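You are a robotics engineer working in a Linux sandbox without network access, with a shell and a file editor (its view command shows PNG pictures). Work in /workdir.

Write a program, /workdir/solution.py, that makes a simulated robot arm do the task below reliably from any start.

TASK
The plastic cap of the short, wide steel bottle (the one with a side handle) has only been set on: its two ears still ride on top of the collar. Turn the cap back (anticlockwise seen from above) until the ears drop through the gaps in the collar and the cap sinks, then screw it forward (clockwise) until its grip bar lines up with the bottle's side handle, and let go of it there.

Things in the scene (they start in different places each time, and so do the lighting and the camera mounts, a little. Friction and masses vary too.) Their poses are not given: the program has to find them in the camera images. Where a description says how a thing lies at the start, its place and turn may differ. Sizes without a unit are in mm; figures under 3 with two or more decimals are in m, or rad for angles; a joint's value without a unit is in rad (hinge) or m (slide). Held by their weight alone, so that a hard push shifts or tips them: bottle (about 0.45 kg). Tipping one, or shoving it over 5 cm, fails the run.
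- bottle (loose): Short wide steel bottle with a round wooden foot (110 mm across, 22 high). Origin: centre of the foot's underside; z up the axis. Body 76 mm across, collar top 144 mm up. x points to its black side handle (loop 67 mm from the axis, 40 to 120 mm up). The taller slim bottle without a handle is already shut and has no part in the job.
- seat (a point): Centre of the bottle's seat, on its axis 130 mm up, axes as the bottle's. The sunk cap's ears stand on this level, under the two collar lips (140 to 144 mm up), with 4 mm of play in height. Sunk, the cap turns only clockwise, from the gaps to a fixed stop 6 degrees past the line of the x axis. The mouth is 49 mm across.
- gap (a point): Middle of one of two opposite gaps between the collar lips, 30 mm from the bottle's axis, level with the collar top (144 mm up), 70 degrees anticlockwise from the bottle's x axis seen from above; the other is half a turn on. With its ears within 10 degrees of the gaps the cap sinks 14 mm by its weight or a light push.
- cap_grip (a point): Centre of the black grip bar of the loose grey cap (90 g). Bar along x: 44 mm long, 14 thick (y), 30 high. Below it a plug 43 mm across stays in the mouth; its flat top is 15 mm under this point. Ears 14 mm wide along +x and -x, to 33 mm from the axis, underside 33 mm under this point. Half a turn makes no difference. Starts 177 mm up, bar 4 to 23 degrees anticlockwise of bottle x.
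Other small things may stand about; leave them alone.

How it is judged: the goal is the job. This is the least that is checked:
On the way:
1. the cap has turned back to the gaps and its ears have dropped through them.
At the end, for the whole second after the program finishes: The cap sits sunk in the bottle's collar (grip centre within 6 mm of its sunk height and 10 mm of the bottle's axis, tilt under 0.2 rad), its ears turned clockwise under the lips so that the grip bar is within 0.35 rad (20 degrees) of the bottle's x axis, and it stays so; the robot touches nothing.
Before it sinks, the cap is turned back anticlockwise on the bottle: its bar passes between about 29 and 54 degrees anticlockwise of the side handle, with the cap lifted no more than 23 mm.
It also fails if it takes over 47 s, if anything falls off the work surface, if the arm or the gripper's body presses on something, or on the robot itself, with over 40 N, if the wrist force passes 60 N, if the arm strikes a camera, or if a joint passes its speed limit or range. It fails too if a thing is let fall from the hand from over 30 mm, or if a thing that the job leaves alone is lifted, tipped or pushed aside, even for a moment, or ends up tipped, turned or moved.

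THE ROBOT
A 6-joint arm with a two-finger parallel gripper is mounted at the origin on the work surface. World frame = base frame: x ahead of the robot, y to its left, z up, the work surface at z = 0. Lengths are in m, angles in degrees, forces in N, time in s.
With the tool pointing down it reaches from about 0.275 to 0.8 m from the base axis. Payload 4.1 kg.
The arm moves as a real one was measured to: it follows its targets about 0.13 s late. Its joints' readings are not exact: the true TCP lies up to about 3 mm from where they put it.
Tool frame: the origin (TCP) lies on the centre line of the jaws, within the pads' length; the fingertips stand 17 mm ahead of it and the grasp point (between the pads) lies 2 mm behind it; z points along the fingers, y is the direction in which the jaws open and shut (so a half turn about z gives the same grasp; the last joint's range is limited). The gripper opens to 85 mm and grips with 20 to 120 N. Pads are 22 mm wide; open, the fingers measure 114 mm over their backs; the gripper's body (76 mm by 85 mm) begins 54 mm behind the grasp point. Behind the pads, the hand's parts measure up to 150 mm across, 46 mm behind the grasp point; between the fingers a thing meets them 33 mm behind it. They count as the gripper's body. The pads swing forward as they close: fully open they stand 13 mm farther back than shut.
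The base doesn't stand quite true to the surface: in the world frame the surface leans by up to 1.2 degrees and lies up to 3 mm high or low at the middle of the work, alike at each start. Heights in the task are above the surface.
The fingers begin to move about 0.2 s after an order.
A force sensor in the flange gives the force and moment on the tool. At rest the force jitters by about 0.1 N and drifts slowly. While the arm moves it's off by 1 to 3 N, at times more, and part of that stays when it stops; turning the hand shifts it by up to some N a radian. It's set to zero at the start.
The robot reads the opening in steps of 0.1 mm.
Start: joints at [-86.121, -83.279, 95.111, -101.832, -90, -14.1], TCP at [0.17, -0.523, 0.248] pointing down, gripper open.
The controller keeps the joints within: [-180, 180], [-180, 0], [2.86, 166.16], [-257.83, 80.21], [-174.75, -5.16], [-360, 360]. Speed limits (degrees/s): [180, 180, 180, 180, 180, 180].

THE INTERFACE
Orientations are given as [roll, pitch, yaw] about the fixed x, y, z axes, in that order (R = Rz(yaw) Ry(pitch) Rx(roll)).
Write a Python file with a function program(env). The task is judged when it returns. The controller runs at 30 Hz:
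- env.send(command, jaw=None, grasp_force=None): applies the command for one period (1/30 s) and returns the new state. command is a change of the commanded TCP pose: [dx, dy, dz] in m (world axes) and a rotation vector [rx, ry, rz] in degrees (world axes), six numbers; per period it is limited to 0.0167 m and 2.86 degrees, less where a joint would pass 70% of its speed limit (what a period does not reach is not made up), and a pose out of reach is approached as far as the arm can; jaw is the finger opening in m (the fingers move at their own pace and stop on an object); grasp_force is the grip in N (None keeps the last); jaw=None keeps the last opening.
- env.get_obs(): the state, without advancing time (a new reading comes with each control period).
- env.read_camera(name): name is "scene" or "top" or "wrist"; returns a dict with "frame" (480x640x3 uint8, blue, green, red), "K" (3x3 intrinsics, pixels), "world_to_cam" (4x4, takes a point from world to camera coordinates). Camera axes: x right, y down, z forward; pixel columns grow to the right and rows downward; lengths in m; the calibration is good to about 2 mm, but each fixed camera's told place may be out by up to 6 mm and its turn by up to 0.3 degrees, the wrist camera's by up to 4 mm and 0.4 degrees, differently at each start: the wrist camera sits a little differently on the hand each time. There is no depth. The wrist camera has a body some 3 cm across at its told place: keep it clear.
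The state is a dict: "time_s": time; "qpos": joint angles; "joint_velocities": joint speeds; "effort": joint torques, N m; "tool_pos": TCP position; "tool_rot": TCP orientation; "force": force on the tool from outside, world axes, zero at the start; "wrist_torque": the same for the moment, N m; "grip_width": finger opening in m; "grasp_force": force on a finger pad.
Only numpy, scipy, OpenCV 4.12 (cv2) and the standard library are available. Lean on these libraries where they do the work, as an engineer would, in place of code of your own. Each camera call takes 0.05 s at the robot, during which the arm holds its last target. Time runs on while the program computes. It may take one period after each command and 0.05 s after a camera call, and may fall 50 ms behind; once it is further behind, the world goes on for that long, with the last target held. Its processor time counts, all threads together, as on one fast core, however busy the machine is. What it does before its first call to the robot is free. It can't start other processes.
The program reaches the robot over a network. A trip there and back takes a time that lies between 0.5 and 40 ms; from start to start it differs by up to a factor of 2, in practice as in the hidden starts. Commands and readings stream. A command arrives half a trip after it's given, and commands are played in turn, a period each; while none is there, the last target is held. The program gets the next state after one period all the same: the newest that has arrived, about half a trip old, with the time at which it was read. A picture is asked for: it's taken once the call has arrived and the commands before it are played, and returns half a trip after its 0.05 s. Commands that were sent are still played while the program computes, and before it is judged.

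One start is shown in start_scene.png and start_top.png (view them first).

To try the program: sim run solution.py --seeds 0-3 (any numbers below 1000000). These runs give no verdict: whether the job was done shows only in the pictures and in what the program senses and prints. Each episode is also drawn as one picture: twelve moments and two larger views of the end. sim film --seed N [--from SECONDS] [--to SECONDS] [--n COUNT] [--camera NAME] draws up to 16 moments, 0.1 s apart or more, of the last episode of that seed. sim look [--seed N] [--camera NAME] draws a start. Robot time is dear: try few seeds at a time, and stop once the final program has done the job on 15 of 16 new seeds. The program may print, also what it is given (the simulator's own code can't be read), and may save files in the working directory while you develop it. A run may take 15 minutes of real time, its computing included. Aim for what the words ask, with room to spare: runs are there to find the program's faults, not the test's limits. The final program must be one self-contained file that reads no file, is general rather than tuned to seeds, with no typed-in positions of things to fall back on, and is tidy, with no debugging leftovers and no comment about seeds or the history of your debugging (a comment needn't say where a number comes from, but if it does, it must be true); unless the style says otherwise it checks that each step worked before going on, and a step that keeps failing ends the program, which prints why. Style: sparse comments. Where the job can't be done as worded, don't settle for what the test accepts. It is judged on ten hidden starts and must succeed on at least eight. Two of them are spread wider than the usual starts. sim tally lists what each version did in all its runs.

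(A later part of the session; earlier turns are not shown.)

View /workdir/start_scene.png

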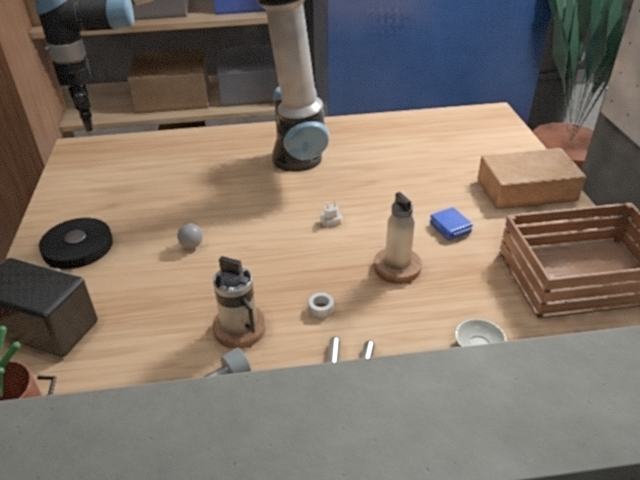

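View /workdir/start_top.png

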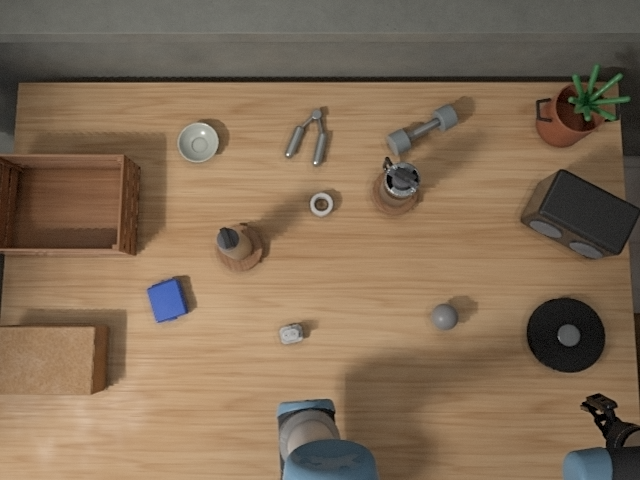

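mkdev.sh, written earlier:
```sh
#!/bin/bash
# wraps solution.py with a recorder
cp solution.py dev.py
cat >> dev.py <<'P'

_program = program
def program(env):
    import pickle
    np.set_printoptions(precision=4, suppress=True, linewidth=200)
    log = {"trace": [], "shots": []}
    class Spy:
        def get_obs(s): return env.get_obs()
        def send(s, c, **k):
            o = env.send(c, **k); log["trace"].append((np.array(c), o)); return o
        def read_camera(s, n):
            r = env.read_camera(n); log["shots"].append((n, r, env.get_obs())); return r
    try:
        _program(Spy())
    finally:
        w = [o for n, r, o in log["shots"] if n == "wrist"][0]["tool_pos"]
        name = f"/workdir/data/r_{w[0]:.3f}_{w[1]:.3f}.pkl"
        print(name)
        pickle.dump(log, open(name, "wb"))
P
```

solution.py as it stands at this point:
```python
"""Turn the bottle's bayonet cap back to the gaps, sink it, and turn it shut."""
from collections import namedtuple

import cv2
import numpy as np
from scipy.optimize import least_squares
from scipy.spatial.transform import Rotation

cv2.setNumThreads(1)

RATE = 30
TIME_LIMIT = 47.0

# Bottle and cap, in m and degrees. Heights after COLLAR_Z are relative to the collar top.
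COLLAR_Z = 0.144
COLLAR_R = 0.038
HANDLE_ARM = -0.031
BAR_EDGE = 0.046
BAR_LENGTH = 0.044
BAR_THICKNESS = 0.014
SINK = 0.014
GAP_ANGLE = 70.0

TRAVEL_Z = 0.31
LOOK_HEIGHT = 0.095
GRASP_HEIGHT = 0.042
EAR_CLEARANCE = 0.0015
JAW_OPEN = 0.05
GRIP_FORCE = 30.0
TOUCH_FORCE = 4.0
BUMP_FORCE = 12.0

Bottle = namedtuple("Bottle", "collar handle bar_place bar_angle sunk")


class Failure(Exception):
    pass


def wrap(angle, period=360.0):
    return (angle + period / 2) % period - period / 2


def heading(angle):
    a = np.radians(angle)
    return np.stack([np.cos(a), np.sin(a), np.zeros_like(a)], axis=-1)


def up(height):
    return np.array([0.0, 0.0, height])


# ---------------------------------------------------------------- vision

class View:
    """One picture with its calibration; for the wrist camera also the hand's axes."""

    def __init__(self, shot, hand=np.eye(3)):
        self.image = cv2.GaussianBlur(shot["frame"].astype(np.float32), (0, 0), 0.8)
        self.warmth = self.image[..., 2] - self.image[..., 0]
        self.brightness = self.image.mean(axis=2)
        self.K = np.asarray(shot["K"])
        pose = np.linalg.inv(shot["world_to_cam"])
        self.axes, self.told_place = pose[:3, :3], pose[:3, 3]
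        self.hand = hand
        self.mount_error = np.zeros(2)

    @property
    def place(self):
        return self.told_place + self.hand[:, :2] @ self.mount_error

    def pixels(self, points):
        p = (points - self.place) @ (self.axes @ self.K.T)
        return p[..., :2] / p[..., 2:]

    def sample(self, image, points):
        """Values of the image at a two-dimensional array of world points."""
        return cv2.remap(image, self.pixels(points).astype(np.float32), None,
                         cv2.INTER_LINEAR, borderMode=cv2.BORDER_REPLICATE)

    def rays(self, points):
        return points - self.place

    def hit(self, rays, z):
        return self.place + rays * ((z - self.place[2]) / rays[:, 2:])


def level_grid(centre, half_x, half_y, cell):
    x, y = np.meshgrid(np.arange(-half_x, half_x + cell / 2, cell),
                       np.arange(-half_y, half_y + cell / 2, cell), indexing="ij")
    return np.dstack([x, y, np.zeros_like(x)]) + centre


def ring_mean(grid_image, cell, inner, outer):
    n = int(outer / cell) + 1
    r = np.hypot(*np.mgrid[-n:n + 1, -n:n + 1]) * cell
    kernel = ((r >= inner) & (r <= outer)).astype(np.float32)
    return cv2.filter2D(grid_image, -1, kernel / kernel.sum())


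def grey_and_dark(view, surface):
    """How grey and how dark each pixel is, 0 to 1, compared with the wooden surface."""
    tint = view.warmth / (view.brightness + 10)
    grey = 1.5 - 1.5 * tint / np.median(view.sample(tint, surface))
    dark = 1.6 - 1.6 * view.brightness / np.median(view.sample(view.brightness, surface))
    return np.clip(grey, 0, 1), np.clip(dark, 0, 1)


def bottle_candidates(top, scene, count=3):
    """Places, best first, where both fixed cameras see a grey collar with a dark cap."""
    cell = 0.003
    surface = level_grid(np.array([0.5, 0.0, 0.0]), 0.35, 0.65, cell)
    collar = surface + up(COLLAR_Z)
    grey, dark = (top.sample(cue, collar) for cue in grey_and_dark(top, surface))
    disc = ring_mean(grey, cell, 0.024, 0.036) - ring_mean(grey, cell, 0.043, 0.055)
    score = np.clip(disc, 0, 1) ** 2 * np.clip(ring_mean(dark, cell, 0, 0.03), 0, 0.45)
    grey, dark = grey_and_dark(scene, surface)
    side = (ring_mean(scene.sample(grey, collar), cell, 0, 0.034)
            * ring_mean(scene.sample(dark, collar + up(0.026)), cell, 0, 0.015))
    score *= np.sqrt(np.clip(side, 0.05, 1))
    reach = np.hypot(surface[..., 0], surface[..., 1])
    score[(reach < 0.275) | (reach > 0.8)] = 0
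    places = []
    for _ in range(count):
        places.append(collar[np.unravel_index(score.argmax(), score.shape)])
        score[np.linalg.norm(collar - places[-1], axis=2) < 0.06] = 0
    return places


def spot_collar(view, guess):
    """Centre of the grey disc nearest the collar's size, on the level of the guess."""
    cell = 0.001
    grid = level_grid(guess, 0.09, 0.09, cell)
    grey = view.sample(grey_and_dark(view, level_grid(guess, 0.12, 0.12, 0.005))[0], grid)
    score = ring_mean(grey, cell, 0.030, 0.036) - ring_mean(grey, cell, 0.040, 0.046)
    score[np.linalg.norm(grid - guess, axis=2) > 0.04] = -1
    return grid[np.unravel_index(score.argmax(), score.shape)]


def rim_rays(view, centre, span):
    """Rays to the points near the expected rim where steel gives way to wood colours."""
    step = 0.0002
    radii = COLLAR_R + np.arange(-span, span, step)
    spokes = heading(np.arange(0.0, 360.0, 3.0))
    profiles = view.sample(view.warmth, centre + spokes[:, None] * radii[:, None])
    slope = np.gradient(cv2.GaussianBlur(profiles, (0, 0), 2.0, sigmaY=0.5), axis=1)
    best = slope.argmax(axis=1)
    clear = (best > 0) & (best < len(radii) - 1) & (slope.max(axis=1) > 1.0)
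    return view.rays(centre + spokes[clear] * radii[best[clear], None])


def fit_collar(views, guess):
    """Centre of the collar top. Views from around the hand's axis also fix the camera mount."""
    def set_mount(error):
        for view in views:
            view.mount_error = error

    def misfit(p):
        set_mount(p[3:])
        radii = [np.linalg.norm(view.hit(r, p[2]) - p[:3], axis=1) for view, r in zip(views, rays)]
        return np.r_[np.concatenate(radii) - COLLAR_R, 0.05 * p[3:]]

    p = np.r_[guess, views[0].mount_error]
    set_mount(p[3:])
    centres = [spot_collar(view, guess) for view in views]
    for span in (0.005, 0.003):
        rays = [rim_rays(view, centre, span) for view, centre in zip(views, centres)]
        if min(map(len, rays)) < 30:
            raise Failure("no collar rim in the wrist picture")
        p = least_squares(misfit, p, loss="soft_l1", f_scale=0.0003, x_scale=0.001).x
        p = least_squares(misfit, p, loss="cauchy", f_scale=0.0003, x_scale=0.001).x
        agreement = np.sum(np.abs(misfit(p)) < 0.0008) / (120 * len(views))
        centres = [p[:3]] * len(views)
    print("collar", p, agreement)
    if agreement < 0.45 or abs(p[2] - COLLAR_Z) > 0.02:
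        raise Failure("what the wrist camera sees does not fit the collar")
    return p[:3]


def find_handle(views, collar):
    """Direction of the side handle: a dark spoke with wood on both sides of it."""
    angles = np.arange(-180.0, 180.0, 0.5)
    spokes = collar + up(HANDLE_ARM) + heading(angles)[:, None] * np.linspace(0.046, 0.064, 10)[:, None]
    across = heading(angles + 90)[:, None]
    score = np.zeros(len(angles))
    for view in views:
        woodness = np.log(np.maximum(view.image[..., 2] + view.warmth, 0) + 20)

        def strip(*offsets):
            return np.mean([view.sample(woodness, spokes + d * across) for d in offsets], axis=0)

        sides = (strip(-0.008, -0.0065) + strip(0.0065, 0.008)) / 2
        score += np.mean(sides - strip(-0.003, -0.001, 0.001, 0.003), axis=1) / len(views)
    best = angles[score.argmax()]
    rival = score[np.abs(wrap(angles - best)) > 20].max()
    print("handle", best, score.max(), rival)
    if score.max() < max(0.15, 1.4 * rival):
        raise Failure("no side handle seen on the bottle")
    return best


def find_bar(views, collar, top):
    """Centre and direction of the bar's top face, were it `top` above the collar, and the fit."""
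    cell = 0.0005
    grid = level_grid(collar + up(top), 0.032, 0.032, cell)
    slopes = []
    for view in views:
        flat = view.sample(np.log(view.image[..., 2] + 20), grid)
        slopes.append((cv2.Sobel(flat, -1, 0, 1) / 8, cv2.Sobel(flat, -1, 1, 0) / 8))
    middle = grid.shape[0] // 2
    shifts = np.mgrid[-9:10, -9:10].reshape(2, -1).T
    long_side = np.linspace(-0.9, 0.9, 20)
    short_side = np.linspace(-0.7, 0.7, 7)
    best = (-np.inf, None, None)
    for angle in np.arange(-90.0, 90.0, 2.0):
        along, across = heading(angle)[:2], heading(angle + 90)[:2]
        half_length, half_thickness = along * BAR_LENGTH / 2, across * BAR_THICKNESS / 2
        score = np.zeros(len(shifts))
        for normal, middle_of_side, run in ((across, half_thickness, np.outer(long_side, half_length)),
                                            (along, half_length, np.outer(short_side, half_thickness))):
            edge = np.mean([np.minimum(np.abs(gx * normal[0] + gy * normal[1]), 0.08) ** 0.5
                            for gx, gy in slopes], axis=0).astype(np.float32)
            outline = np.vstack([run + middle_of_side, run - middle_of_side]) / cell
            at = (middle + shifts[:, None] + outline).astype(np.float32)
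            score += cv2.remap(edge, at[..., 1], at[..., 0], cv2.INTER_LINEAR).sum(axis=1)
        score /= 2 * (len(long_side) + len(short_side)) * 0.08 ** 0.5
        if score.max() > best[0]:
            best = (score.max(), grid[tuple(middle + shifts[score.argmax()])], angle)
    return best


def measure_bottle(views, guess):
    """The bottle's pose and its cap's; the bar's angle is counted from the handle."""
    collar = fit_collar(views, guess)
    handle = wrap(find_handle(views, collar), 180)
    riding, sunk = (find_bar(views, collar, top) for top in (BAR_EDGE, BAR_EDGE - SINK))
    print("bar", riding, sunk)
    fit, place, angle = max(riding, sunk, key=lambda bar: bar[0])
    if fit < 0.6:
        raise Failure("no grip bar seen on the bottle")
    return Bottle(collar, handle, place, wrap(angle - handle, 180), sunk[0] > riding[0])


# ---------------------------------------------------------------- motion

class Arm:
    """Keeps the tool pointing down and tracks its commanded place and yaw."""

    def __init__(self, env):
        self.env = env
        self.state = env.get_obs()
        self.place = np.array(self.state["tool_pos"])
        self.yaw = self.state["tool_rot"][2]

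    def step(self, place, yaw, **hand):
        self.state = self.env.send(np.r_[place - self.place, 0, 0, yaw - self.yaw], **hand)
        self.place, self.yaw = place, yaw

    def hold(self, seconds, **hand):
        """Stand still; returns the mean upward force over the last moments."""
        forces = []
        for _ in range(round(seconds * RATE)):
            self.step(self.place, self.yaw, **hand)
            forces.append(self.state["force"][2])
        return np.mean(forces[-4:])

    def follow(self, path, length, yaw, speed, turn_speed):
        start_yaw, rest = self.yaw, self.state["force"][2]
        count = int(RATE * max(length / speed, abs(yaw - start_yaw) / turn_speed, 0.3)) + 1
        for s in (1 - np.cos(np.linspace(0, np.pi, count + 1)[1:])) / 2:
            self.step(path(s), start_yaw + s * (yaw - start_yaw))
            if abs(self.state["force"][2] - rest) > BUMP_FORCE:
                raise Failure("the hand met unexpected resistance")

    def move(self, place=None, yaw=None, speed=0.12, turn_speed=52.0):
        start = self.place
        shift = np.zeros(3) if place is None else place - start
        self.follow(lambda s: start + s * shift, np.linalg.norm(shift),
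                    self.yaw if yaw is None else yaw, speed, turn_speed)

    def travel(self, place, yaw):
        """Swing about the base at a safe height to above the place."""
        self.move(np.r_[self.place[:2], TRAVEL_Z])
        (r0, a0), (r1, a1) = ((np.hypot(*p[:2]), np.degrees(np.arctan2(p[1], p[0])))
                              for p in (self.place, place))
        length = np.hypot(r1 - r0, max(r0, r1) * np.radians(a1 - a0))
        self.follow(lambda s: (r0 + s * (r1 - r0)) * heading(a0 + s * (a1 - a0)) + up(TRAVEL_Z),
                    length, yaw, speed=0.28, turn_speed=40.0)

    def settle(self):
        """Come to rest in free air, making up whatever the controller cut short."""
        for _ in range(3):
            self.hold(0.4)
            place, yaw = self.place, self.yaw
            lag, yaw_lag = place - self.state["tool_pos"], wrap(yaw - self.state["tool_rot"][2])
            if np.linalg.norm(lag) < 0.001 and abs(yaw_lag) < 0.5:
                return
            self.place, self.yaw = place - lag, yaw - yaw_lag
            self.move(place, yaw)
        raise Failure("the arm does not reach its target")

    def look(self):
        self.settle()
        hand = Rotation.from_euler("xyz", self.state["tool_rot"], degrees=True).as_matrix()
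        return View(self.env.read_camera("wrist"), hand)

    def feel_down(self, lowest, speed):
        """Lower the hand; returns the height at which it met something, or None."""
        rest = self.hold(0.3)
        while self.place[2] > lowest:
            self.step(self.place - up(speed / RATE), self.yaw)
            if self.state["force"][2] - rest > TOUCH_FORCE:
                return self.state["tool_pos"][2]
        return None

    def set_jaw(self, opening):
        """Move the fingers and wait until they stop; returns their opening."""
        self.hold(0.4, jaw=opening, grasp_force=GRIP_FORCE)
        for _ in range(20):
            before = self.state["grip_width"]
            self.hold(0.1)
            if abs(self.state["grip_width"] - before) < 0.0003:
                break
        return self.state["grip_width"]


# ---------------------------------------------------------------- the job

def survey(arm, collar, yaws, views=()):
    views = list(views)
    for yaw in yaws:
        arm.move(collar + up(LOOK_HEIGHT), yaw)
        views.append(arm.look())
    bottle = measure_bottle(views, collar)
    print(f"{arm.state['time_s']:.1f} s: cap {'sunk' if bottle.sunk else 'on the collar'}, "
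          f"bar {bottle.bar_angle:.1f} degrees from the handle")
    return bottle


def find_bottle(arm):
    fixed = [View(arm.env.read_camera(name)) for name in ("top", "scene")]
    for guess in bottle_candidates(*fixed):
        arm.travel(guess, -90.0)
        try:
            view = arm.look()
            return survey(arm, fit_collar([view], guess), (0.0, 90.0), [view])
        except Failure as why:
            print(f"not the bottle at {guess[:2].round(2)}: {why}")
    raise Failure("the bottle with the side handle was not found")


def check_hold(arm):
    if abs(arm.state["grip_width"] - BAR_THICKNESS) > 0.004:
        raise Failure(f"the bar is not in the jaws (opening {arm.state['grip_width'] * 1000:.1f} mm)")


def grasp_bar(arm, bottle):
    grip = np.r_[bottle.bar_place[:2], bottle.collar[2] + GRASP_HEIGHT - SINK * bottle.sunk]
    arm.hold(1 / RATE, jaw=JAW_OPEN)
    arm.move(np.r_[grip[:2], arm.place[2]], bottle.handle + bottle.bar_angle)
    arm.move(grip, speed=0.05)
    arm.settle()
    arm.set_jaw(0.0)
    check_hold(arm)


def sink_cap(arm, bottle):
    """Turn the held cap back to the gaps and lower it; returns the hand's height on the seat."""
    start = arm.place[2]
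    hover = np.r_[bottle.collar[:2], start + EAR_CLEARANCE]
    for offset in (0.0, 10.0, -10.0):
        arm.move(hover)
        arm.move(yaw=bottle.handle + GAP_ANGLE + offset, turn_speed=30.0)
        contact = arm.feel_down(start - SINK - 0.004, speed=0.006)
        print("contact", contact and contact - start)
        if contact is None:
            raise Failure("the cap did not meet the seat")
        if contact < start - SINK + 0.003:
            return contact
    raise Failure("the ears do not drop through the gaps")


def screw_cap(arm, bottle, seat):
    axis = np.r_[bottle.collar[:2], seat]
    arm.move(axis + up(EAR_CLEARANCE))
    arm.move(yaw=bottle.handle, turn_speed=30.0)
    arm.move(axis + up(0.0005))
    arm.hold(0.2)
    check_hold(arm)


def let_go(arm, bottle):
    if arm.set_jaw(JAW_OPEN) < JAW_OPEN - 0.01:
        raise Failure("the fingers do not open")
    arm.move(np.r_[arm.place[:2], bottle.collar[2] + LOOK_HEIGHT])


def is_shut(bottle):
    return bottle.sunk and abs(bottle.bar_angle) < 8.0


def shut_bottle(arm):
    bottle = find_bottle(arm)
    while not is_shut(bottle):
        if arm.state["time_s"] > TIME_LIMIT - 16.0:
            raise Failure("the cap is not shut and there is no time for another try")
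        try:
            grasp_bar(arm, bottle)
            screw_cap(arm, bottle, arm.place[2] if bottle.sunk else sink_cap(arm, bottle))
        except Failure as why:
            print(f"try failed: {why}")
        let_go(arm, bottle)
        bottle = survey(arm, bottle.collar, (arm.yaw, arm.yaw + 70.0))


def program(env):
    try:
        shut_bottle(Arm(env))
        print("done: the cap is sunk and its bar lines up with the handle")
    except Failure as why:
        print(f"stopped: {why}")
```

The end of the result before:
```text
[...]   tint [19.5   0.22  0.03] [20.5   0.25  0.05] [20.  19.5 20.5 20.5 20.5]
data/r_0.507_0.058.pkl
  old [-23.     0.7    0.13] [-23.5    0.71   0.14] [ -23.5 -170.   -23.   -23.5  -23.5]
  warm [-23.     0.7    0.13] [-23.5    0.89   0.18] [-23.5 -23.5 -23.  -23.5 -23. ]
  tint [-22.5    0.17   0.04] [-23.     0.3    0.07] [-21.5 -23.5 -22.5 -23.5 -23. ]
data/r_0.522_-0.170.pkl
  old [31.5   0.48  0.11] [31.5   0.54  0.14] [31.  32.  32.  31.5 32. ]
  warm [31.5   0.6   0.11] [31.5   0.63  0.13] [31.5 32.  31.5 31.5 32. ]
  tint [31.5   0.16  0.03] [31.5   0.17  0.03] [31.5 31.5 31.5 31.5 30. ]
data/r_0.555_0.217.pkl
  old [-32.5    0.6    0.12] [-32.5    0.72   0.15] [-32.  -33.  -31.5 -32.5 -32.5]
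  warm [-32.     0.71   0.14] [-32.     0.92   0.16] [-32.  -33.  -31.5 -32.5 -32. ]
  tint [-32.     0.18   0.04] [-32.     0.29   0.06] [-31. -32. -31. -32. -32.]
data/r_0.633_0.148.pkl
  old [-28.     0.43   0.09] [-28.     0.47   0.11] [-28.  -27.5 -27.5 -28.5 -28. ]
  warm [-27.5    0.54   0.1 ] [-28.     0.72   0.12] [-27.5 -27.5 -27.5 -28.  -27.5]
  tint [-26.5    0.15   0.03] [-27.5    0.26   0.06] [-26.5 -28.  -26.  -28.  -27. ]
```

```bash
cd /workdir; python3 - <<'E'
s=open('solution.py').read()
def rep(a,b):
    global s
    assert s.count(a)==1,a
    s=s.replace(a,b)
rep('    print("collar", p, agreement)\n','')
rep('    print("handle", best, score.max(), rival)\n','')
rep('        print("contact", contact and contact - start)\n','')
rep('np.log(np.maximum(view.image[..., 2] + view.warmth, 0) + 20)','np.log(np.maximum(view.warmth, 0) + 15)')
rep('a dark spoke with wood on both sides of it.','a colourless spoke with wood on both sides of it.')
rep('''    def rays(self, points):
        return points - self.place

''','')
rep('return view.rays(centre + spokes[clear] * radii[best[clear], None])','return centre + spokes[clear] * radii[best[clear], None] - view.place')
rep('''        p = least_squares(misfit, p, loss="soft_l1", f_scale=0.0003, x_scale=0.001).x
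        p = least_squares(misfit, p, loss="cauchy", f_scale=0.0003, x_scale=0.001).x
        agreement = np.sum(np.abs(misfit(p)) < 0.0008) / (120 * len(views))
        centres = [p[:3]] * len(views)
''','''        for loss in ("soft_l1", "cauchy"):
            p = least_squares(misfit, p, loss=loss, f_scale=0.0003, x_scale=0.001).x
        set_mount(p[3:])
        centres = [p[:3]] * len(views)
    agreement = np.sum(np.abs(misfit(p)) < 0.0008) / (RIM_SPOKES * len(views))
''')
rep('heading(np.arange(0.0, 360.0, 3.0))','heading(np.linspace(0, 360, RIM_SPOKES, endpoint=False))')
rep('TRAVEL_Z = 0.31\n','RIM_SPOKES = 120\nTRAVEL_Z = 0.31\n')
rep('TIME_LIMIT = 47.0\n','TIME_LIMIT = 47.0\nTRY_TIME = 19.0\n')
rep('# Bottle and cap, in m and degrees. Heights after COLLAR_Z are relative to the collar top.','# In m, degrees and N. Names ending in _Z are above the surface, other heights above the collar top.')
rep('''"""Centre and direction of the bar's top face, were it `top` above the collar, and the fit."""''','''"""Best match of the bar's outline at `top` above the collar: fit (0 to 1), centre, angle."""''')
rep('''def measure_bottle(views, guess):''','''def measure_bottle(views, guess, seated):''')
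rep('''    riding, sunk = (find_bar(views, collar, top) for top in (BAR_EDGE, BAR_EDGE - SINK))
    print("bar", riding, sunk)
    fit, place, angle = max(riding, sunk, key=lambda bar: bar[0])
''','''    bars = {sunk: find_bar(views, collar, BAR_EDGE - SINK * sunk)
            for sunk in ([True] if seated else [False, True])}
    sunk = max(bars, key=lambda state: bars[state][0])
    fit, place, angle = bars[sunk]
''')
rep('wrap(angle - handle, 180), sunk[0] > riding[0])','wrap(angle - handle, 180), sunk)')
rep('if abs(self.state["force"][2] - rest) > BUMP_FORCE:','if abs(self.state["force"][2]) - abs(rest) > BUMP_FORCE:')
rep('''                return self.state["tool_pos"][2]
''','''                height = self.state["tool_pos"][2]
                if self.hold(0.3) - rest > TOUCH_FORCE / 2:
                    return height
''')
rep('def survey(arm, collar, yaws, views=()):','def survey(arm, collar, yaws, views=(), seated=False):')
rep('measure_bottle(views, collar)','measure_bottle(views, collar, seated)')
rep('(0.0, 10.0, -10.0)','(0.0, 8.0, -8.0)')
rep('start - SINK + 0.003','start - SINK + 0.002')
rep('''    while not is_shut(bottle):
        if arm.state["time_s"] > TIME_LIMIT - 16.0:''','''    seated = False
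    while not is_shut(bottle):
        if arm.state["time_s"] > TIME_LIMIT - TRY_TIME:''')
rep('''            screw_cap(arm, bottle, arm.place[2] if bottle.sunk else sink_cap(arm, bottle))
''','''            seat = arm.place[2] if bottle.sunk else sink_cap(arm, bottle)
            seated = True
            screw_cap(arm, bottle, seat)
''')
rep('(arm.yaw, arm.yaw + 70.0))','(arm.yaw, arm.yaw + 70.0), seated=seated)')
rep('''    axis = np.r_[bottle.collar[:2], seat]
''','''    """Turn the sunk cap to the handle with its ears floating between seat and lips."""
    axis = np.r_[bottle.collar[:2], seat]
''')
open('solution.py','w').write(s)
E
bash mkdev.sh
# fault injection: first handle estimate wrong by -35 deg (ears blocked), or by +14 deg (cap left short)
for e in -35 14; do cp dev.py fault$e.py; cat >> fault$e.py <<E
_fh=find_handle; _n=[0]
def find_handle(v,c):
    _n[0]+=1
    return _fh(v,c)+($e if _n[0]==1 else 0)
E
done
sim run fault-35.py --seeds 2; sim run fault14.py --seeds 3
```

```text
seed 2: ran (38.23 s, 0.33 s of it while the program computed)
  peaks (forces smoothed over 0.04 s; joint_speed as a share of its limit): {'wrist_N': 9.85, 'joint_speed': 0.45}
  printed:
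    8.5 s: cap on the collar, bar 70.5 degrees from the handle
    try failed: the ears do not drop through the gaps
    21.1 s: cap on the collar, bar 27.5 degrees from the handle
    36.8 s: cap sunk, bar -0.5 degrees from the handle
    done: the cap is sunk and its bar lines up with the handle
    /workdir/data/r_0.519_0.151.pkl
seed 2 drawn, picture: /workdir/pics/film_23_2.png
1 run
seed 3: ran (33.46 s, 0.28 s of it while the program computed)
  peaks (forces smoothed over 0.04 s; joint_speed as a share of its limit): {'wrist_N': 11.67, 'joint_speed': 0.45}
  printed:
    7.5 s: cap on the collar, bar 19.5 degrees from the handle
    23.1 s: cap sunk, bar 12.5 degrees from the handle
    32.0 s: cap sunk, bar 1.5 degrees from the handle
    done: the cap is sunk and its bar lines up with the handle
    /workdir/data/r_0.444_-0.110.pkl
seed 3 drawn, picture: /workdir/pics/film_24_3.png
1 run
```

```bash
cd /workdir; rm fault*.py; cat solution.py; sim run solution.py --seeds 100-107
```

```text
"""Turn the bottle's bayonet cap back to the gaps, sink it, and turn it shut."""
from collections import namedtuple

import cv2
import numpy as np
from scipy.optimize import least_squares
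from scipy.spatial.transform import Rotation

cv2.setNumThreads(1)

RATE = 30
TIME_LIMIT = 47.0
TRY_TIME = 19.0

# In m, degrees and N. Names ending in _Z are above the surface, other heights above the collar top.
COLLAR_Z = 0.144
COLLAR_R = 0.038
HANDLE_ARM = -0.031
BAR_EDGE = 0.046
BAR_LENGTH = 0.044
BAR_THICKNESS = 0.014
SINK = 0.014
GAP_ANGLE = 70.0

RIM_SPOKES = 120
TRAVEL_Z = 0.31
LOOK_HEIGHT = 0.095
GRASP_HEIGHT = 0.042
EAR_CLEARANCE = 0.0015
JAW_OPEN = 0.05
GRIP_FORCE = 30.0
TOUCH_FORCE = 4.0
BUMP_FORCE = 12.0

Bottle = namedtuple("Bottle", "collar handle bar_place bar_angle sunk")


class Failure(Exception):
    pass


def wrap(angle, period=360.0):
    return (angle + period / 2) % period - period / 2


def heading(angle):
    a = np.radians(angle)
    return np.stack([np.cos(a), np.sin(a), np.zeros_like(a)], axis=-1)


def up(height):
    return np.array([0.0, 0.0, height])


# ---------------------------------------------------------------- vision

class View:
    """One picture with its calibration; for the wrist camera also the hand's axes."""

    def __init__(self, shot, hand=np.eye(3)):
        self.image = cv2.GaussianBlur(shot["frame"].astype(np.float32), (0, 0), 0.8)
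        self.warmth = self.image[..., 2] - self.image[..., 0]
        self.brightness = self.image.mean(axis=2)
        self.K = np.asarray(shot["K"])
        pose = np.linalg.inv(shot["world_to_cam"])
        self.axes, self.told_place = pose[:3, :3], pose[:3, 3]
        self.hand = hand
        self.mount_error = np.zeros(2)

    @property
    def place(self):
        return self.told_place + self.hand[:, :2] @ self.mount_error

    def pixels(self, points):
        p = (points - self.place) @ (self.axes @ self.K.T)
        return p[..., :2] / p[..., 2:]

    def sample(self, image, points):
        """Values of the image at a two-dimensional array of world points."""
        return cv2.remap(image, self.pixels(points).astype(np.float32), None,
                         cv2.INTER_LINEAR, borderMode=cv2.BORDER_REPLICATE)

    def hit(self, rays, z):
        return self.place + rays * ((z - self.place[2]) / rays[:, 2:])


def level_grid(centre, half_x, half_y, cell):
    x, y = np.meshgrid(np.arange(-half_x, half_x + cell / 2, cell),
                       np.arange(-half_y, half_y + cell / 2, cell), indexing="ij")
    return np.dstack([x, y, np.zeros_like(x)]) + centre


def ring_mean(grid_image, cell, inner, outer):
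    n = int(outer / cell) + 1
    r = np.hypot(*np.mgrid[-n:n + 1, -n:n + 1]) * cell
    kernel = ((r >= inner) & (r <= outer)).astype(np.float32)
    return cv2.filter2D(grid_image, -1, kernel / kernel.sum())


def grey_and_dark(view, surface):
    """How grey and how dark each pixel is, 0 to 1, compared with the wooden surface."""
    tint = view.warmth / (view.brightness + 10)
    grey = 1.5 - 1.5 * tint / np.median(view.sample(tint, surface))
    dark = 1.6 - 1.6 * view.brightness / np.median(view.sample(view.brightness, surface))
    return np.clip(grey, 0, 1), np.clip(dark, 0, 1)


def bottle_candidates(top, scene, count=3):
    """Places, best first, where both fixed cameras see a grey collar with a dark cap."""
    cell = 0.003
    surface = level_grid(np.array([0.5, 0.0, 0.0]), 0.35, 0.65, cell)
    collar = surface + up(COLLAR_Z)
    grey, dark = (top.sample(cue, collar) for cue in grey_and_dark(top, surface))
    disc = ring_mean(grey, cell, 0.024, 0.036) - ring_mean(grey, cell, 0.043, 0.055)
    score = np.clip(disc, 0, 1) ** 2 * np.clip(ring_mean(dark, cell, 0, 0.03), 0, 0.45)
    grey, dark = grey_and_dark(scene, surface)
    side = (ring_mean(scene.sample(grey, collar), cell, 0, 0.034)
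            * ring_mean(scene.sample(dark, collar + up(0.026)), cell, 0, 0.015))
    score *= np.sqrt(np.clip(side, 0.05, 1))
    reach = np.hypot(surface[..., 0], surface[..., 1])
    score[(reach < 0.275) | (reach > 0.8)] = 0
    places = []
    for _ in range(count):
        places.append(collar[np.unravel_index(score.argmax(), score.shape)])
        score[np.linalg.norm(collar - places[-1], axis=2) < 0.06] = 0
    return places


def spot_collar(view, guess):
    """Centre of the grey disc nearest the collar's size, on the level of the guess."""
    cell = 0.001
    grid = level_grid(guess, 0.09, 0.09, cell)
    grey = view.sample(grey_and_dark(view, level_grid(guess, 0.12, 0.12, 0.005))[0], grid)
    score = ring_mean(grey, cell, 0.030, 0.036) - ring_mean(grey, cell, 0.040, 0.046)
    score[np.linalg.norm(grid - guess, axis=2) > 0.04] = -1
    return grid[np.unravel_index(score.argmax(), score.shape)]


def rim_rays(view, centre, span):
    """Rays to the points near the expected rim where steel gives way to wood colours."""
    step = 0.0002
    radii = COLLAR_R + np.arange(-span, span, step)
    spokes = heading(np.linspace(0, 360, RIM_SPOKES, endpoint=False))
    profiles = view.sample(view.warmth, centre + spokes[:, None] * radii[:, None])
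    slope = np.gradient(cv2.GaussianBlur(profiles, (0, 0), 2.0, sigmaY=0.5), axis=1)
    best = slope.argmax(axis=1)
    clear = (best > 0) & (best < len(radii) - 1) & (slope.max(axis=1) > 1.0)
    return centre + spokes[clear] * radii[best[clear], None] - view.place


def fit_collar(views, guess):
    """Centre of the collar top. Views from around the hand's axis also fix the camera mount."""
    def set_mount(error):
        for view in views:
            view.mount_error = error

    def misfit(p):
        set_mount(p[3:])
        radii = [np.linalg.norm(view.hit(r, p[2]) - p[:3], axis=1) for view, r in zip(views, rays)]
        return np.r_[np.concatenate(radii) - COLLAR_R, 0.05 * p[3:]]

    p = np.r_[guess, views[0].mount_error]
    set_mount(p[3:])
    centres = [spot_collar(view, guess) for view in views]
    for span in (0.005, 0.003):
        rays = [rim_rays(view, centre, span) for view, centre in zip(views, centres)]
        if min(map(len, rays)) < 30:
            raise Failure("no collar rim in the wrist picture")
        for loss in ("soft_l1", "cauchy"):
            p = least_squares(misfit, p, loss=loss, f_scale=0.0003, x_scale=0.001).x
        set_mount(p[3:])
        centres = [p[:3]] * len(views)
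    agreement = np.sum(np.abs(misfit(p)) < 0.0008) / (RIM_SPOKES * len(views))
    if agreement < 0.45 or abs(p[2] - COLLAR_Z) > 0.02:
        raise Failure("what the wrist camera sees does not fit the collar")
    return p[:3]


def find_handle(views, collar):
    """Direction of the side handle: a colourless spoke with wood on both sides of it."""
    angles = np.arange(-180.0, 180.0, 0.5)
    spokes = collar + up(HANDLE_ARM) + heading(angles)[:, None] * np.linspace(0.046, 0.064, 10)[:, None]
    across = heading(angles + 90)[:, None]
    score = np.zeros(len(angles))
    for view in views:
        woodness = np.log(np.maximum(view.warmth, 0) + 15)

        def strip(*offsets):
            return np.mean([view.sample(woodness, spokes + d * across) for d in offsets], axis=0)

        sides = (strip(-0.008, -0.0065) + strip(0.0065, 0.008)) / 2
        score += np.mean(sides - strip(-0.003, -0.001, 0.001, 0.003), axis=1) / len(views)
    best = angles[score.argmax()]
    rival = score[np.abs(wrap(angles - best)) > 20].max()
    if score.max() < max(0.15, 1.4 * rival):
        raise Failure("no side handle seen on the bottle")
    return best


def find_bar(views, collar, top):
    """Best match of the bar's outline at `top` above the collar: fit (0 to 1), centre, angle."""
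    cell = 0.0005
    grid = level_grid(collar + up(top), 0.032, 0.032, cell)
    slopes = []
    for view in views:
        flat = view.sample(np.log(view.image[..., 2] + 20), grid)
        slopes.append((cv2.Sobel(flat, -1, 0, 1) / 8, cv2.Sobel(flat, -1, 1, 0) / 8))
    middle = grid.shape[0] // 2
    shifts = np.mgrid[-9:10, -9:10].reshape(2, -1).T
    long_side = np.linspace(-0.9, 0.9, 20)
    short_side = np.linspace(-0.7, 0.7, 7)
    best = (-np.inf, None, None)
    for angle in np.arange(-90.0, 90.0, 2.0):
        along, across = heading(angle)[:2], heading(angle + 90)[:2]
        half_length, half_thickness = along * BAR_LENGTH / 2, across * BAR_THICKNESS / 2
        score = np.zeros(len(shifts))
        for normal, middle_of_side, run in ((across, half_thickness, np.outer(long_side, half_length)),
                                            (along, half_length, np.outer(short_side, half_thickness))):
            edge = np.mean([np.minimum(np.abs(gx * normal[0] + gy * normal[1]), 0.08) ** 0.5
                            for gx, gy in slopes], axis=0).astype(np.float32)
            outline = np.vstack([run + middle_of_side, run - middle_of_side]) / cell
            at = (middle + shifts[:, None] + outline).astype(np.float32)
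            score += cv2.remap(edge, at[..., 1], at[..., 0], cv2.INTER_LINEAR).sum(axis=1)
        score /= 2 * (len(long_side) + len(short_side)) * 0.08 ** 0.5
        if score.max() > best[0]:
            best = (score.max(), grid[tuple(middle + shifts[score.argmax()])], angle)
    return best


def measure_bottle(views, guess, seated):
    """The bottle's pose and its cap's; the bar's angle is counted from the handle."""
    collar = fit_collar(views, guess)
    handle = wrap(find_handle(views, collar), 180)
    bars = {sunk: find_bar(views, collar, BAR_EDGE - SINK * sunk)
            for sunk in ([True] if seated else [False, True])}
    sunk = max(bars, key=lambda state: bars[state][0])
    fit, place, angle = bars[sunk]
    if fit < 0.6:
        raise Failure("no grip bar seen on the bottle")
    return Bottle(collar, handle, place, wrap(angle - handle, 180), sunk)


# ---------------------------------------------------------------- motion

class Arm:
    """Keeps the tool pointing down and tracks its commanded place and yaw."""

    def __init__(self, env):
        self.env = env
        self.state = env.get_obs()
        self.place = np.array(self.state["tool_pos"])
        self.yaw = self.state["tool_rot"][2]

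    def step(self, place, yaw, **hand):
        self.state = self.env.send(np.r_[place - self.place, 0, 0, yaw - self.yaw], **hand)
        self.place, self.yaw = place, yaw

    def hold(self, seconds, **hand):
        """Stand still; returns the mean upward force over the last moments."""
        forces = []
        for _ in range(round(seconds * RATE)):
            self.step(self.place, self.yaw, **hand)
            forces.append(self.state["force"][2])
        return np.mean(forces[-4:])

    def follow(self, path, length, yaw, speed, turn_speed):
        start_yaw, rest = self.yaw, self.state["force"][2]
        count = int(RATE * max(length / speed, abs(yaw - start_yaw) / turn_speed, 0.3)) + 1
        for s in (1 - np.cos(np.linspace(0, np.pi, count + 1)[1:])) / 2:
            self.step(path(s), start_yaw + s * (yaw - start_yaw))
            if abs(self.state["force"][2]) - abs(rest) > BUMP_FORCE:
                raise Failure("the hand met unexpected resistance")

    def move(self, place=None, yaw=None, speed=0.12, turn_speed=52.0):
        start = self.place
        shift = np.zeros(3) if place is None else place - start
        self.follow(lambda s: start + s * shift, np.linalg.norm(shift),
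                    self.yaw if yaw is None else yaw, speed, turn_speed)

    def travel(self, place, yaw):
        """Swing about the base at a safe height to above the place."""
        self.move(np.r_[self.place[:2], TRAVEL_Z])
        (r0, a0), (r1, a1) = ((np.hypot(*p[:2]), np.degrees(np.arctan2(p[1], p[0])))
                              for p in (self.place, place))
        length = np.hypot(r1 - r0, max(r0, r1) * np.radians(a1 - a0))
        self.follow(lambda s: (r0 + s * (r1 - r0)) * heading(a0 + s * (a1 - a0)) + up(TRAVEL_Z),
                    length, yaw, speed=0.28, turn_speed=40.0)

    def settle(self):
        """Come to rest in free air, making up whatever the controller cut short."""
        for _ in range(3):
            self.hold(0.4)
            place, yaw = self.place, self.yaw
            lag, yaw_lag = place - self.state["tool_pos"], wrap(yaw - self.state["tool_rot"][2])
            if np.linalg.norm(lag) < 0.001 and abs(yaw_lag) < 0.5:
                return
            self.place, self.yaw = place - lag, yaw - yaw_lag
            self.move(place, yaw)
        raise Failure("the arm does not reach its target")

    def look(self):
        self.settle()
        hand = Rotation.from_euler("xyz", self.state["tool_rot"], degrees=True).as_matrix()
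        return View(self.env.read_camera("wrist"), hand)

    def feel_down(self, lowest, speed):
        """Lower the hand; returns the height at which it met something, or None."""
        rest = self.hold(0.3)
        while self.place[2] > lowest:
            self.step(self.place - up(speed / RATE), self.yaw)
            if self.state["force"][2] - rest > TOUCH_FORCE:
                height = self.state["tool_pos"][2]
                if self.hold(0.3) - rest > TOUCH_FORCE / 2:
                    return height
        return None

    def set_jaw(self, opening):
        """Move the fingers and wait until they stop; returns their opening."""
        self.hold(0.4, jaw=opening, grasp_force=GRIP_FORCE)
        for _ in range(20):
            before = self.state["grip_width"]
            self.hold(0.1)
            if abs(self.state["grip_width"] - before) < 0.0003:
                break
        return self.state["grip_width"]


# ---------------------------------------------------------------- the job

def survey(arm, collar, yaws, views=(), seated=False):
    views = list(views)
    for yaw in yaws:
        arm.move(collar + up(LOOK_HEIGHT), yaw)
        views.append(arm.look())
    bottle = measure_bottle(views, collar, seated)
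    print(f"{arm.state['time_s']:.1f} s: cap {'sunk' if bottle.sunk else 'on the collar'}, "
          f"bar {bottle.bar_angle:.1f} degrees from the handle")
    return bottle


def find_bottle(arm):
    fixed = [View(arm.env.read_camera(name)) for name in ("top", "scene")]
    for guess in bottle_candidates(*fixed):
        arm.travel(guess, -90.0)
        try:
            view = arm.look()
            return survey(arm, fit_collar([view], guess), (0.0, 90.0), [view])
        except Failure as why:
            print(f"not the bottle at {guess[:2].round(2)}: {why}")
    raise Failure("the bottle with the side handle was not found")


def check_hold(arm):
    if abs(arm.state["grip_width"] - BAR_THICKNESS) > 0.004:
        raise Failure(f"the bar is not in the jaws (opening {arm.state['grip_width'] * 1000:.1f} mm)")


def grasp_bar(arm, bottle):
    grip = np.r_[bottle.bar_place[:2], bottle.collar[2] + GRASP_HEIGHT - SINK * bottle.sunk]
    arm.hold(1 / RATE, jaw=JAW_OPEN)
    arm.move(np.r_[grip[:2], arm.place[2]], bottle.handle + bottle.bar_angle)
    arm.move(grip, speed=0.05)
    arm.settle()
    arm.set_jaw(0.0)
    check_hold(arm)


def sink_cap(arm, bottle):
    """Turn the held cap back to the gaps and lower it; returns the hand's height on the seat."""
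    start = arm.place[2]
    hover = np.r_[bottle.collar[:2], start + EAR_CLEARANCE]
    for offset in (0.0, 8.0, -8.0):
        arm.move(hover)
        arm.move(yaw=bottle.handle + GAP_ANGLE + offset, turn_speed=30.0)
        contact = arm.feel_down(start - SINK - 0.004, speed=0.006)
        if contact is None:
            raise Failure("the cap did not meet the seat")
        if contact < start - SINK + 0.002:
            return contact
    raise Failure("the ears do not drop through the gaps")


def screw_cap(arm, bottle, seat):
    """Turn the sunk cap to the handle with its ears floating between seat and lips."""
    axis = np.r_[bottle.collar[:2], seat]
    arm.move(axis + up(EAR_CLEARANCE))
    arm.move(yaw=bottle.handle, turn_speed=30.0)
    arm.move(axis + up(0.0005))
    arm.hold(0.2)
    check_hold(arm)


def let_go(arm, bottle):
    if arm.set_jaw(JAW_OPEN) < JAW_OPEN - 0.01:
        raise Failure("the fingers do not open")
    arm.move(np.r_[arm.place[:2], bottle.collar[2] + LOOK_HEIGHT])


def is_shut(bottle):
    return bottle.sunk and abs(bottle.bar_angle) < 8.0


def shut_bottle(arm):
    bottle = find_bottle(arm)
    seated = False
    while not is_shut(bottle):
        if arm.state["time_s"] > TIME_LIMIT - TRY_TIME:
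            raise Failure("the cap is not shut and there is no time for another try")
        try:
            grasp_bar(arm, bottle)
            seat = arm.place[2] if bottle.sunk else sink_cap(arm, bottle)
            seated = True
            screw_cap(arm, bottle, seat)
        except Failure as why:
            print(f"try failed: {why}")
        let_go(arm, bottle)
        bottle = survey(arm, bottle.collar, (arm.yaw, arm.yaw + 70.0), seated=seated)


def program(env):
    try:
        shut_bottle(Arm(env))
        print("done: the cap is sunk and its bar lines up with the handle")
    except Failure as why:
        print(f"stopped: {why}")
seed 100: ran (25.43 s, 0.08 s of it while the program computed)
  peaks (forces smoothed over 0.04 s; joint_speed as a share of its limit): {'wrist_N': 9.41, 'joint_speed': 0.45}
  printed:
    8.6 s: cap on the collar, bar 39.0 degrees from the handle
    24.1 s: cap sunk, bar 1.0 degrees from the handle
    done: the cap is sunk and its bar lines up with the handle
seed 101: ran (24.27 s, 0.07 s of it while the program computed)
  peaks (forces smoothed over 0.04 s; joint_speed as a share of its limit): {'wrist_N': 9.81, 'joint_speed': 0.45}
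  printed:
    7.9 s: cap on the collar, bar 35.0 degrees from the handle
    22.9 s: cap sunk, bar 0.5 degrees from the handle
    done: the cap is sunk and its bar lines up with the handle
seed 102: ran (24.87 s, 0.09 s of it while the program computed)
  peaks (forces smoothed over 0.04 s; joint_speed as a share of its limit): {'wrist_N': 6.21, 'joint_speed': 0.45}
  printed:
    8.5 s: cap on the collar, bar 40.5 degrees from the handle
    23.5 s: cap sunk, bar -1.0 degrees from the handle
    done: the cap is sunk and its bar lines up with the handle
seed 103: ran (23.34 s, 0.08 s of it while the program computed)
  peaks (forces smoothed over 0.04 s; joint_speed as a share of its limit): {'wrist_N': 9.82, 'joint_speed': 0.45}
  printed:
    7.3 s: cap on the collar, bar 34.5 degrees from the handle
    22.0 s: cap sunk, bar 0.5 degrees from the handle
    done: the cap is sunk and its bar lines up with the handle
seed 104: ran (25.47 s, 0.09 s of it while the program computed)
  peaks (forces smoothed over 0.04 s; joint_speed as a share of its limit): {'wrist_N': 8.29, 'joint_speed': 0.45}
  printed:
    8.8 s: cap on the collar, bar 40.5 degrees from the handle
    24.1 s: cap sunk, bar 1.0 degrees from the handle
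    done: the cap is sunk and its bar lines up with the handle
seed 105: ran (25.77 s, 0.08 s of it while the program computed)
  peaks (forces smoothed over 0.04 s; joint_speed as a share of its limit): {'wrist_N': 8.22, 'joint_speed': 0.45}
  printed:
    9.1 s: cap on the collar, bar 30.5 degrees from the handle
    24.4 s: cap sunk, bar 0.0 degrees from the handle
    done: the cap is sunk and its bar lines up with the handle
seed 106: ran (23.27 s, 0.08 s of it while the program computed)
  peaks (forces smoothed over 0.04 s; joint_speed as a share of its limit): {'wrist_N': 8.74, 'joint_speed': 0.45}
  printed:
    7.3 s: cap on the collar, bar 45.5 degrees from the handle
    21.9 s: cap sunk, bar -0.5 degrees from the handle
    done: the cap is sunk and its bar lines up with the handle
seed 107: ran (25.53 s, 0.07 s of it while the program computed)
  peaks (forces smoothed over 0.04 s; joint_speed as a share of its limit): {'wrist_N': 5.9, 'joint_speed': 0.45}
  printed:
    9.0 s: cap on the collar, bar 29.0 degrees from the handle
    24.2 s: cap sunk, bar 0.5 degrees from the handle
    done: the cap is sunk and its bar lines up with the handle
seed 100 drawn, picture: /workdir/pics/film_32_100.png
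seed 101 drawn, picture: /workdir/pics/film_32_101.png
seed 102 drawn, picture: /workdir/pics/film_32_102.png
seed 103 drawn, picture: /workdir/pics/film_32_103.png
seed 104 drawn, picture: /workdir/pics/film_32_104.png
seed 105 drawn, picture: /workdir/pics/film_32_105.png
seed 106 drawn, picture: /workdir/pics/film_32_106.png
seed 107 drawn, picture: /workdir/pics/film_32_107.png
8 run
```

```bash
cd /workdir; sim run solution.py --seeds 108-115 | grep -v drawn; python3 -c "
import cv2,numpy as np,glob
T=[]
for s in range(100,116):
    im=cv2.imread(sorted(glob.glob(f'pics/film_*_{s}.png'))[-1])[675+110:675+330,180:420]
    im=cv2.resize(im,None,fx=1.7,fy=1.7,interpolation=cv2.INTER_CUBIC); cv2.putText(im,str(s),(5,22),0,.7,(0,255,255),2); T.append(im)
cv2.imwrite('z.png',np.vstack([np.hstack(T[i:i+4]) for i in range(0,16,4)]))"; sim tally
```

View /workdir/z.png

```text
seed 108: ran (25.13 s, 0.09 s of it while the program computed)
  peaks (forces smoothed over 0.04 s; joint_speed as a share of its limit): {'wrist_N': 9.22, 'joint_speed': 0.45}
  printed:
    8.4 s: cap on the collar, bar 33.5 degrees from the handle
    23.8 s: cap sunk, bar -0.5 degrees from the handle
    done: the cap is sunk and its bar lines up with the handle
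seed 109: ran (24.32 s, 0.09 s of it while the program computed)
  peaks (forces smoothed over 0.04 s; joint_speed as a share of its limit): {'wrist_N': 5.96, 'joint_speed': 0.45}
  printed:
    7.8 s: cap on the collar, bar 38.5 degrees from the handle
    22.9 s: cap sunk, bar 1.0 degrees from the handle
    done: the cap is sunk and its bar lines up with the handle
seed 110: ran (24.76 s, 0.09 s of it while the program computed)
  peaks (forces smoothed over 0.04 s; joint_speed as a share of its limit): {'wrist_N': 8.74, 'joint_speed': 0.45}
  printed:
    7.8 s: cap on the collar, bar 27.0 degrees from the handle
    23.4 s: cap sunk, bar -1.0 degrees from the handle
    done: the cap is sunk and its bar lines up with the handle
seed 111: ran (24.77 s, 0.08 s of it while the program computed)
  peaks (forces smoothed over 0.04 s; joint_speed as a share of its limit): {'wrist_N': 8.18, 'joint_speed': 0.45}
  printed:
    8.1 s: cap on the collar, bar 28.0 degrees from the handle
    23.4 s: cap sunk, bar 2.0 degrees from the handle
    done: the cap is sunk and its bar lines up with the handle
seed 112: ran (25.64 s, 0.07 s of it while the program computed)
  peaks (forces smoothed over 0.04 s; joint_speed as a share of its limit): {'wrist_N': 10.45, 'joint_speed': 0.45}
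  printed:
    9.1 s: cap on the collar, bar 46.0 degrees from the handle
    24.3 s: cap sunk, bar 0.0 degrees from the handle
    done: the cap is sunk and its bar lines up with the handle
seed 113: ran (25.72 s, 0.1 s of it while the program computed)
  peaks (forces smoothed over 0.04 s; joint_speed as a share of its limit): {'wrist_N': 6.73, 'joint_speed': 0.45}
  printed:
    9.2 s: cap on the collar, bar 32.0 degrees from the handle
    24.4 s: cap sunk, bar 0.0 degrees from the handle
    done: the cap is sunk and its bar lines up with the handle
seed 114: ran (23.72 s, 0.1 s of it while the program computed)
  peaks (forces smoothed over 0.04 s; joint_speed as a share of its limit): {'wrist_N': 11.68, 'joint_speed': 0.45}
  printed:
    7.6 s: cap on the collar, bar 37.5 degrees from the handle
    22.4 s: cap sunk, bar 1.0 degrees from the handle
    done: the cap is sunk and its bar lines up with the handle
seed 115: ran (23.1 s, 0.09 s of it while the program computed)
  peaks (forces smoothed over 0.04 s; joint_speed as a share of its limit): {'wrist_N': 7.88, 'joint_speed': 0.45}
  printed:
    7.1 s: cap on the collar, bar 35.5 degrees from the handle
    21.7 s: cap sunk, bar -1.0 degrees from the handle
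    done: the cap is sunk and its bar lines up with the handle
8 run
version 1, cap.py: 2 runs, on seeds 0-1; peak wrist force 0 N, highest fall 0 mm, largest shift of a thing to be left alone 0 mm
version 2, cap.py: 12 runs, on seeds 0-11; peak wrist force 0 N, highest fall 0 mm, largest shift of a thing to be left alone 0 mm
version 3, cap2.py: 2 runs, on seeds 0-1; peak wrist force 2 N, highest fall 0 mm, largest shift of a thing to be left alone 0 mm
version 4, dev.py: 6 runs, on seeds 0-1,4,7,9-10; peak wrist force 8 N, highest fall 0 mm, largest shift of a thing to be left alone 0 mm
version 5, fault-35.py: 1 runs, on seeds 2; peak wrist force 10 N, highest fall 0 mm, largest shift of a thing to be left alone 0 mm
version 6, fault14.py: 1 runs, on seeds 3; peak wrist force 12 N, highest fall 0 mm, largest shift of a thing to be left alone 0 mm
version 7, solution.py as it stands: 16 runs, on seeds 100-115; peak wrist force 12 N, highest fall 0 mm, largest shift of a thing to be left alone 0 mm
```

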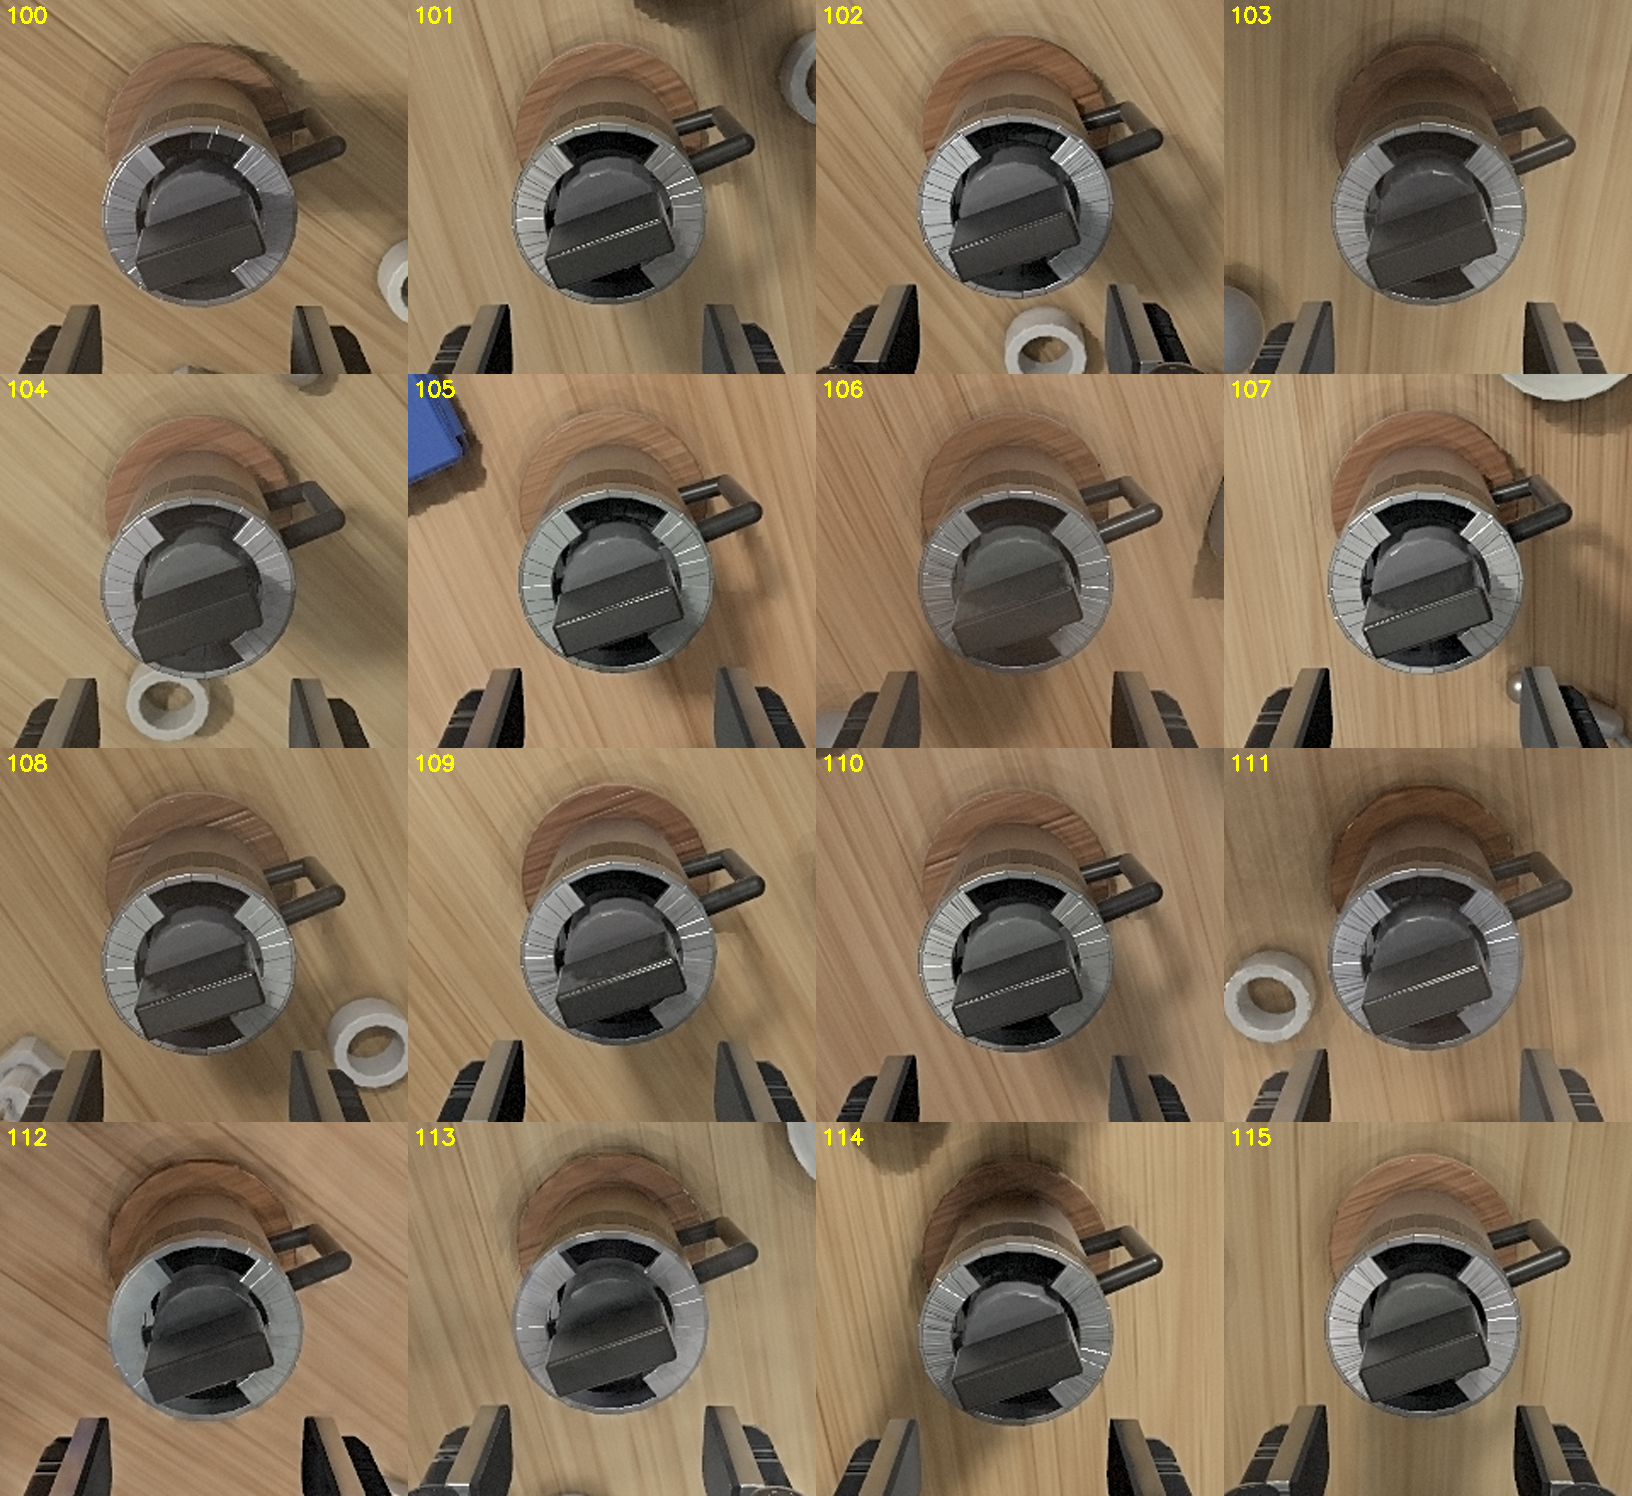

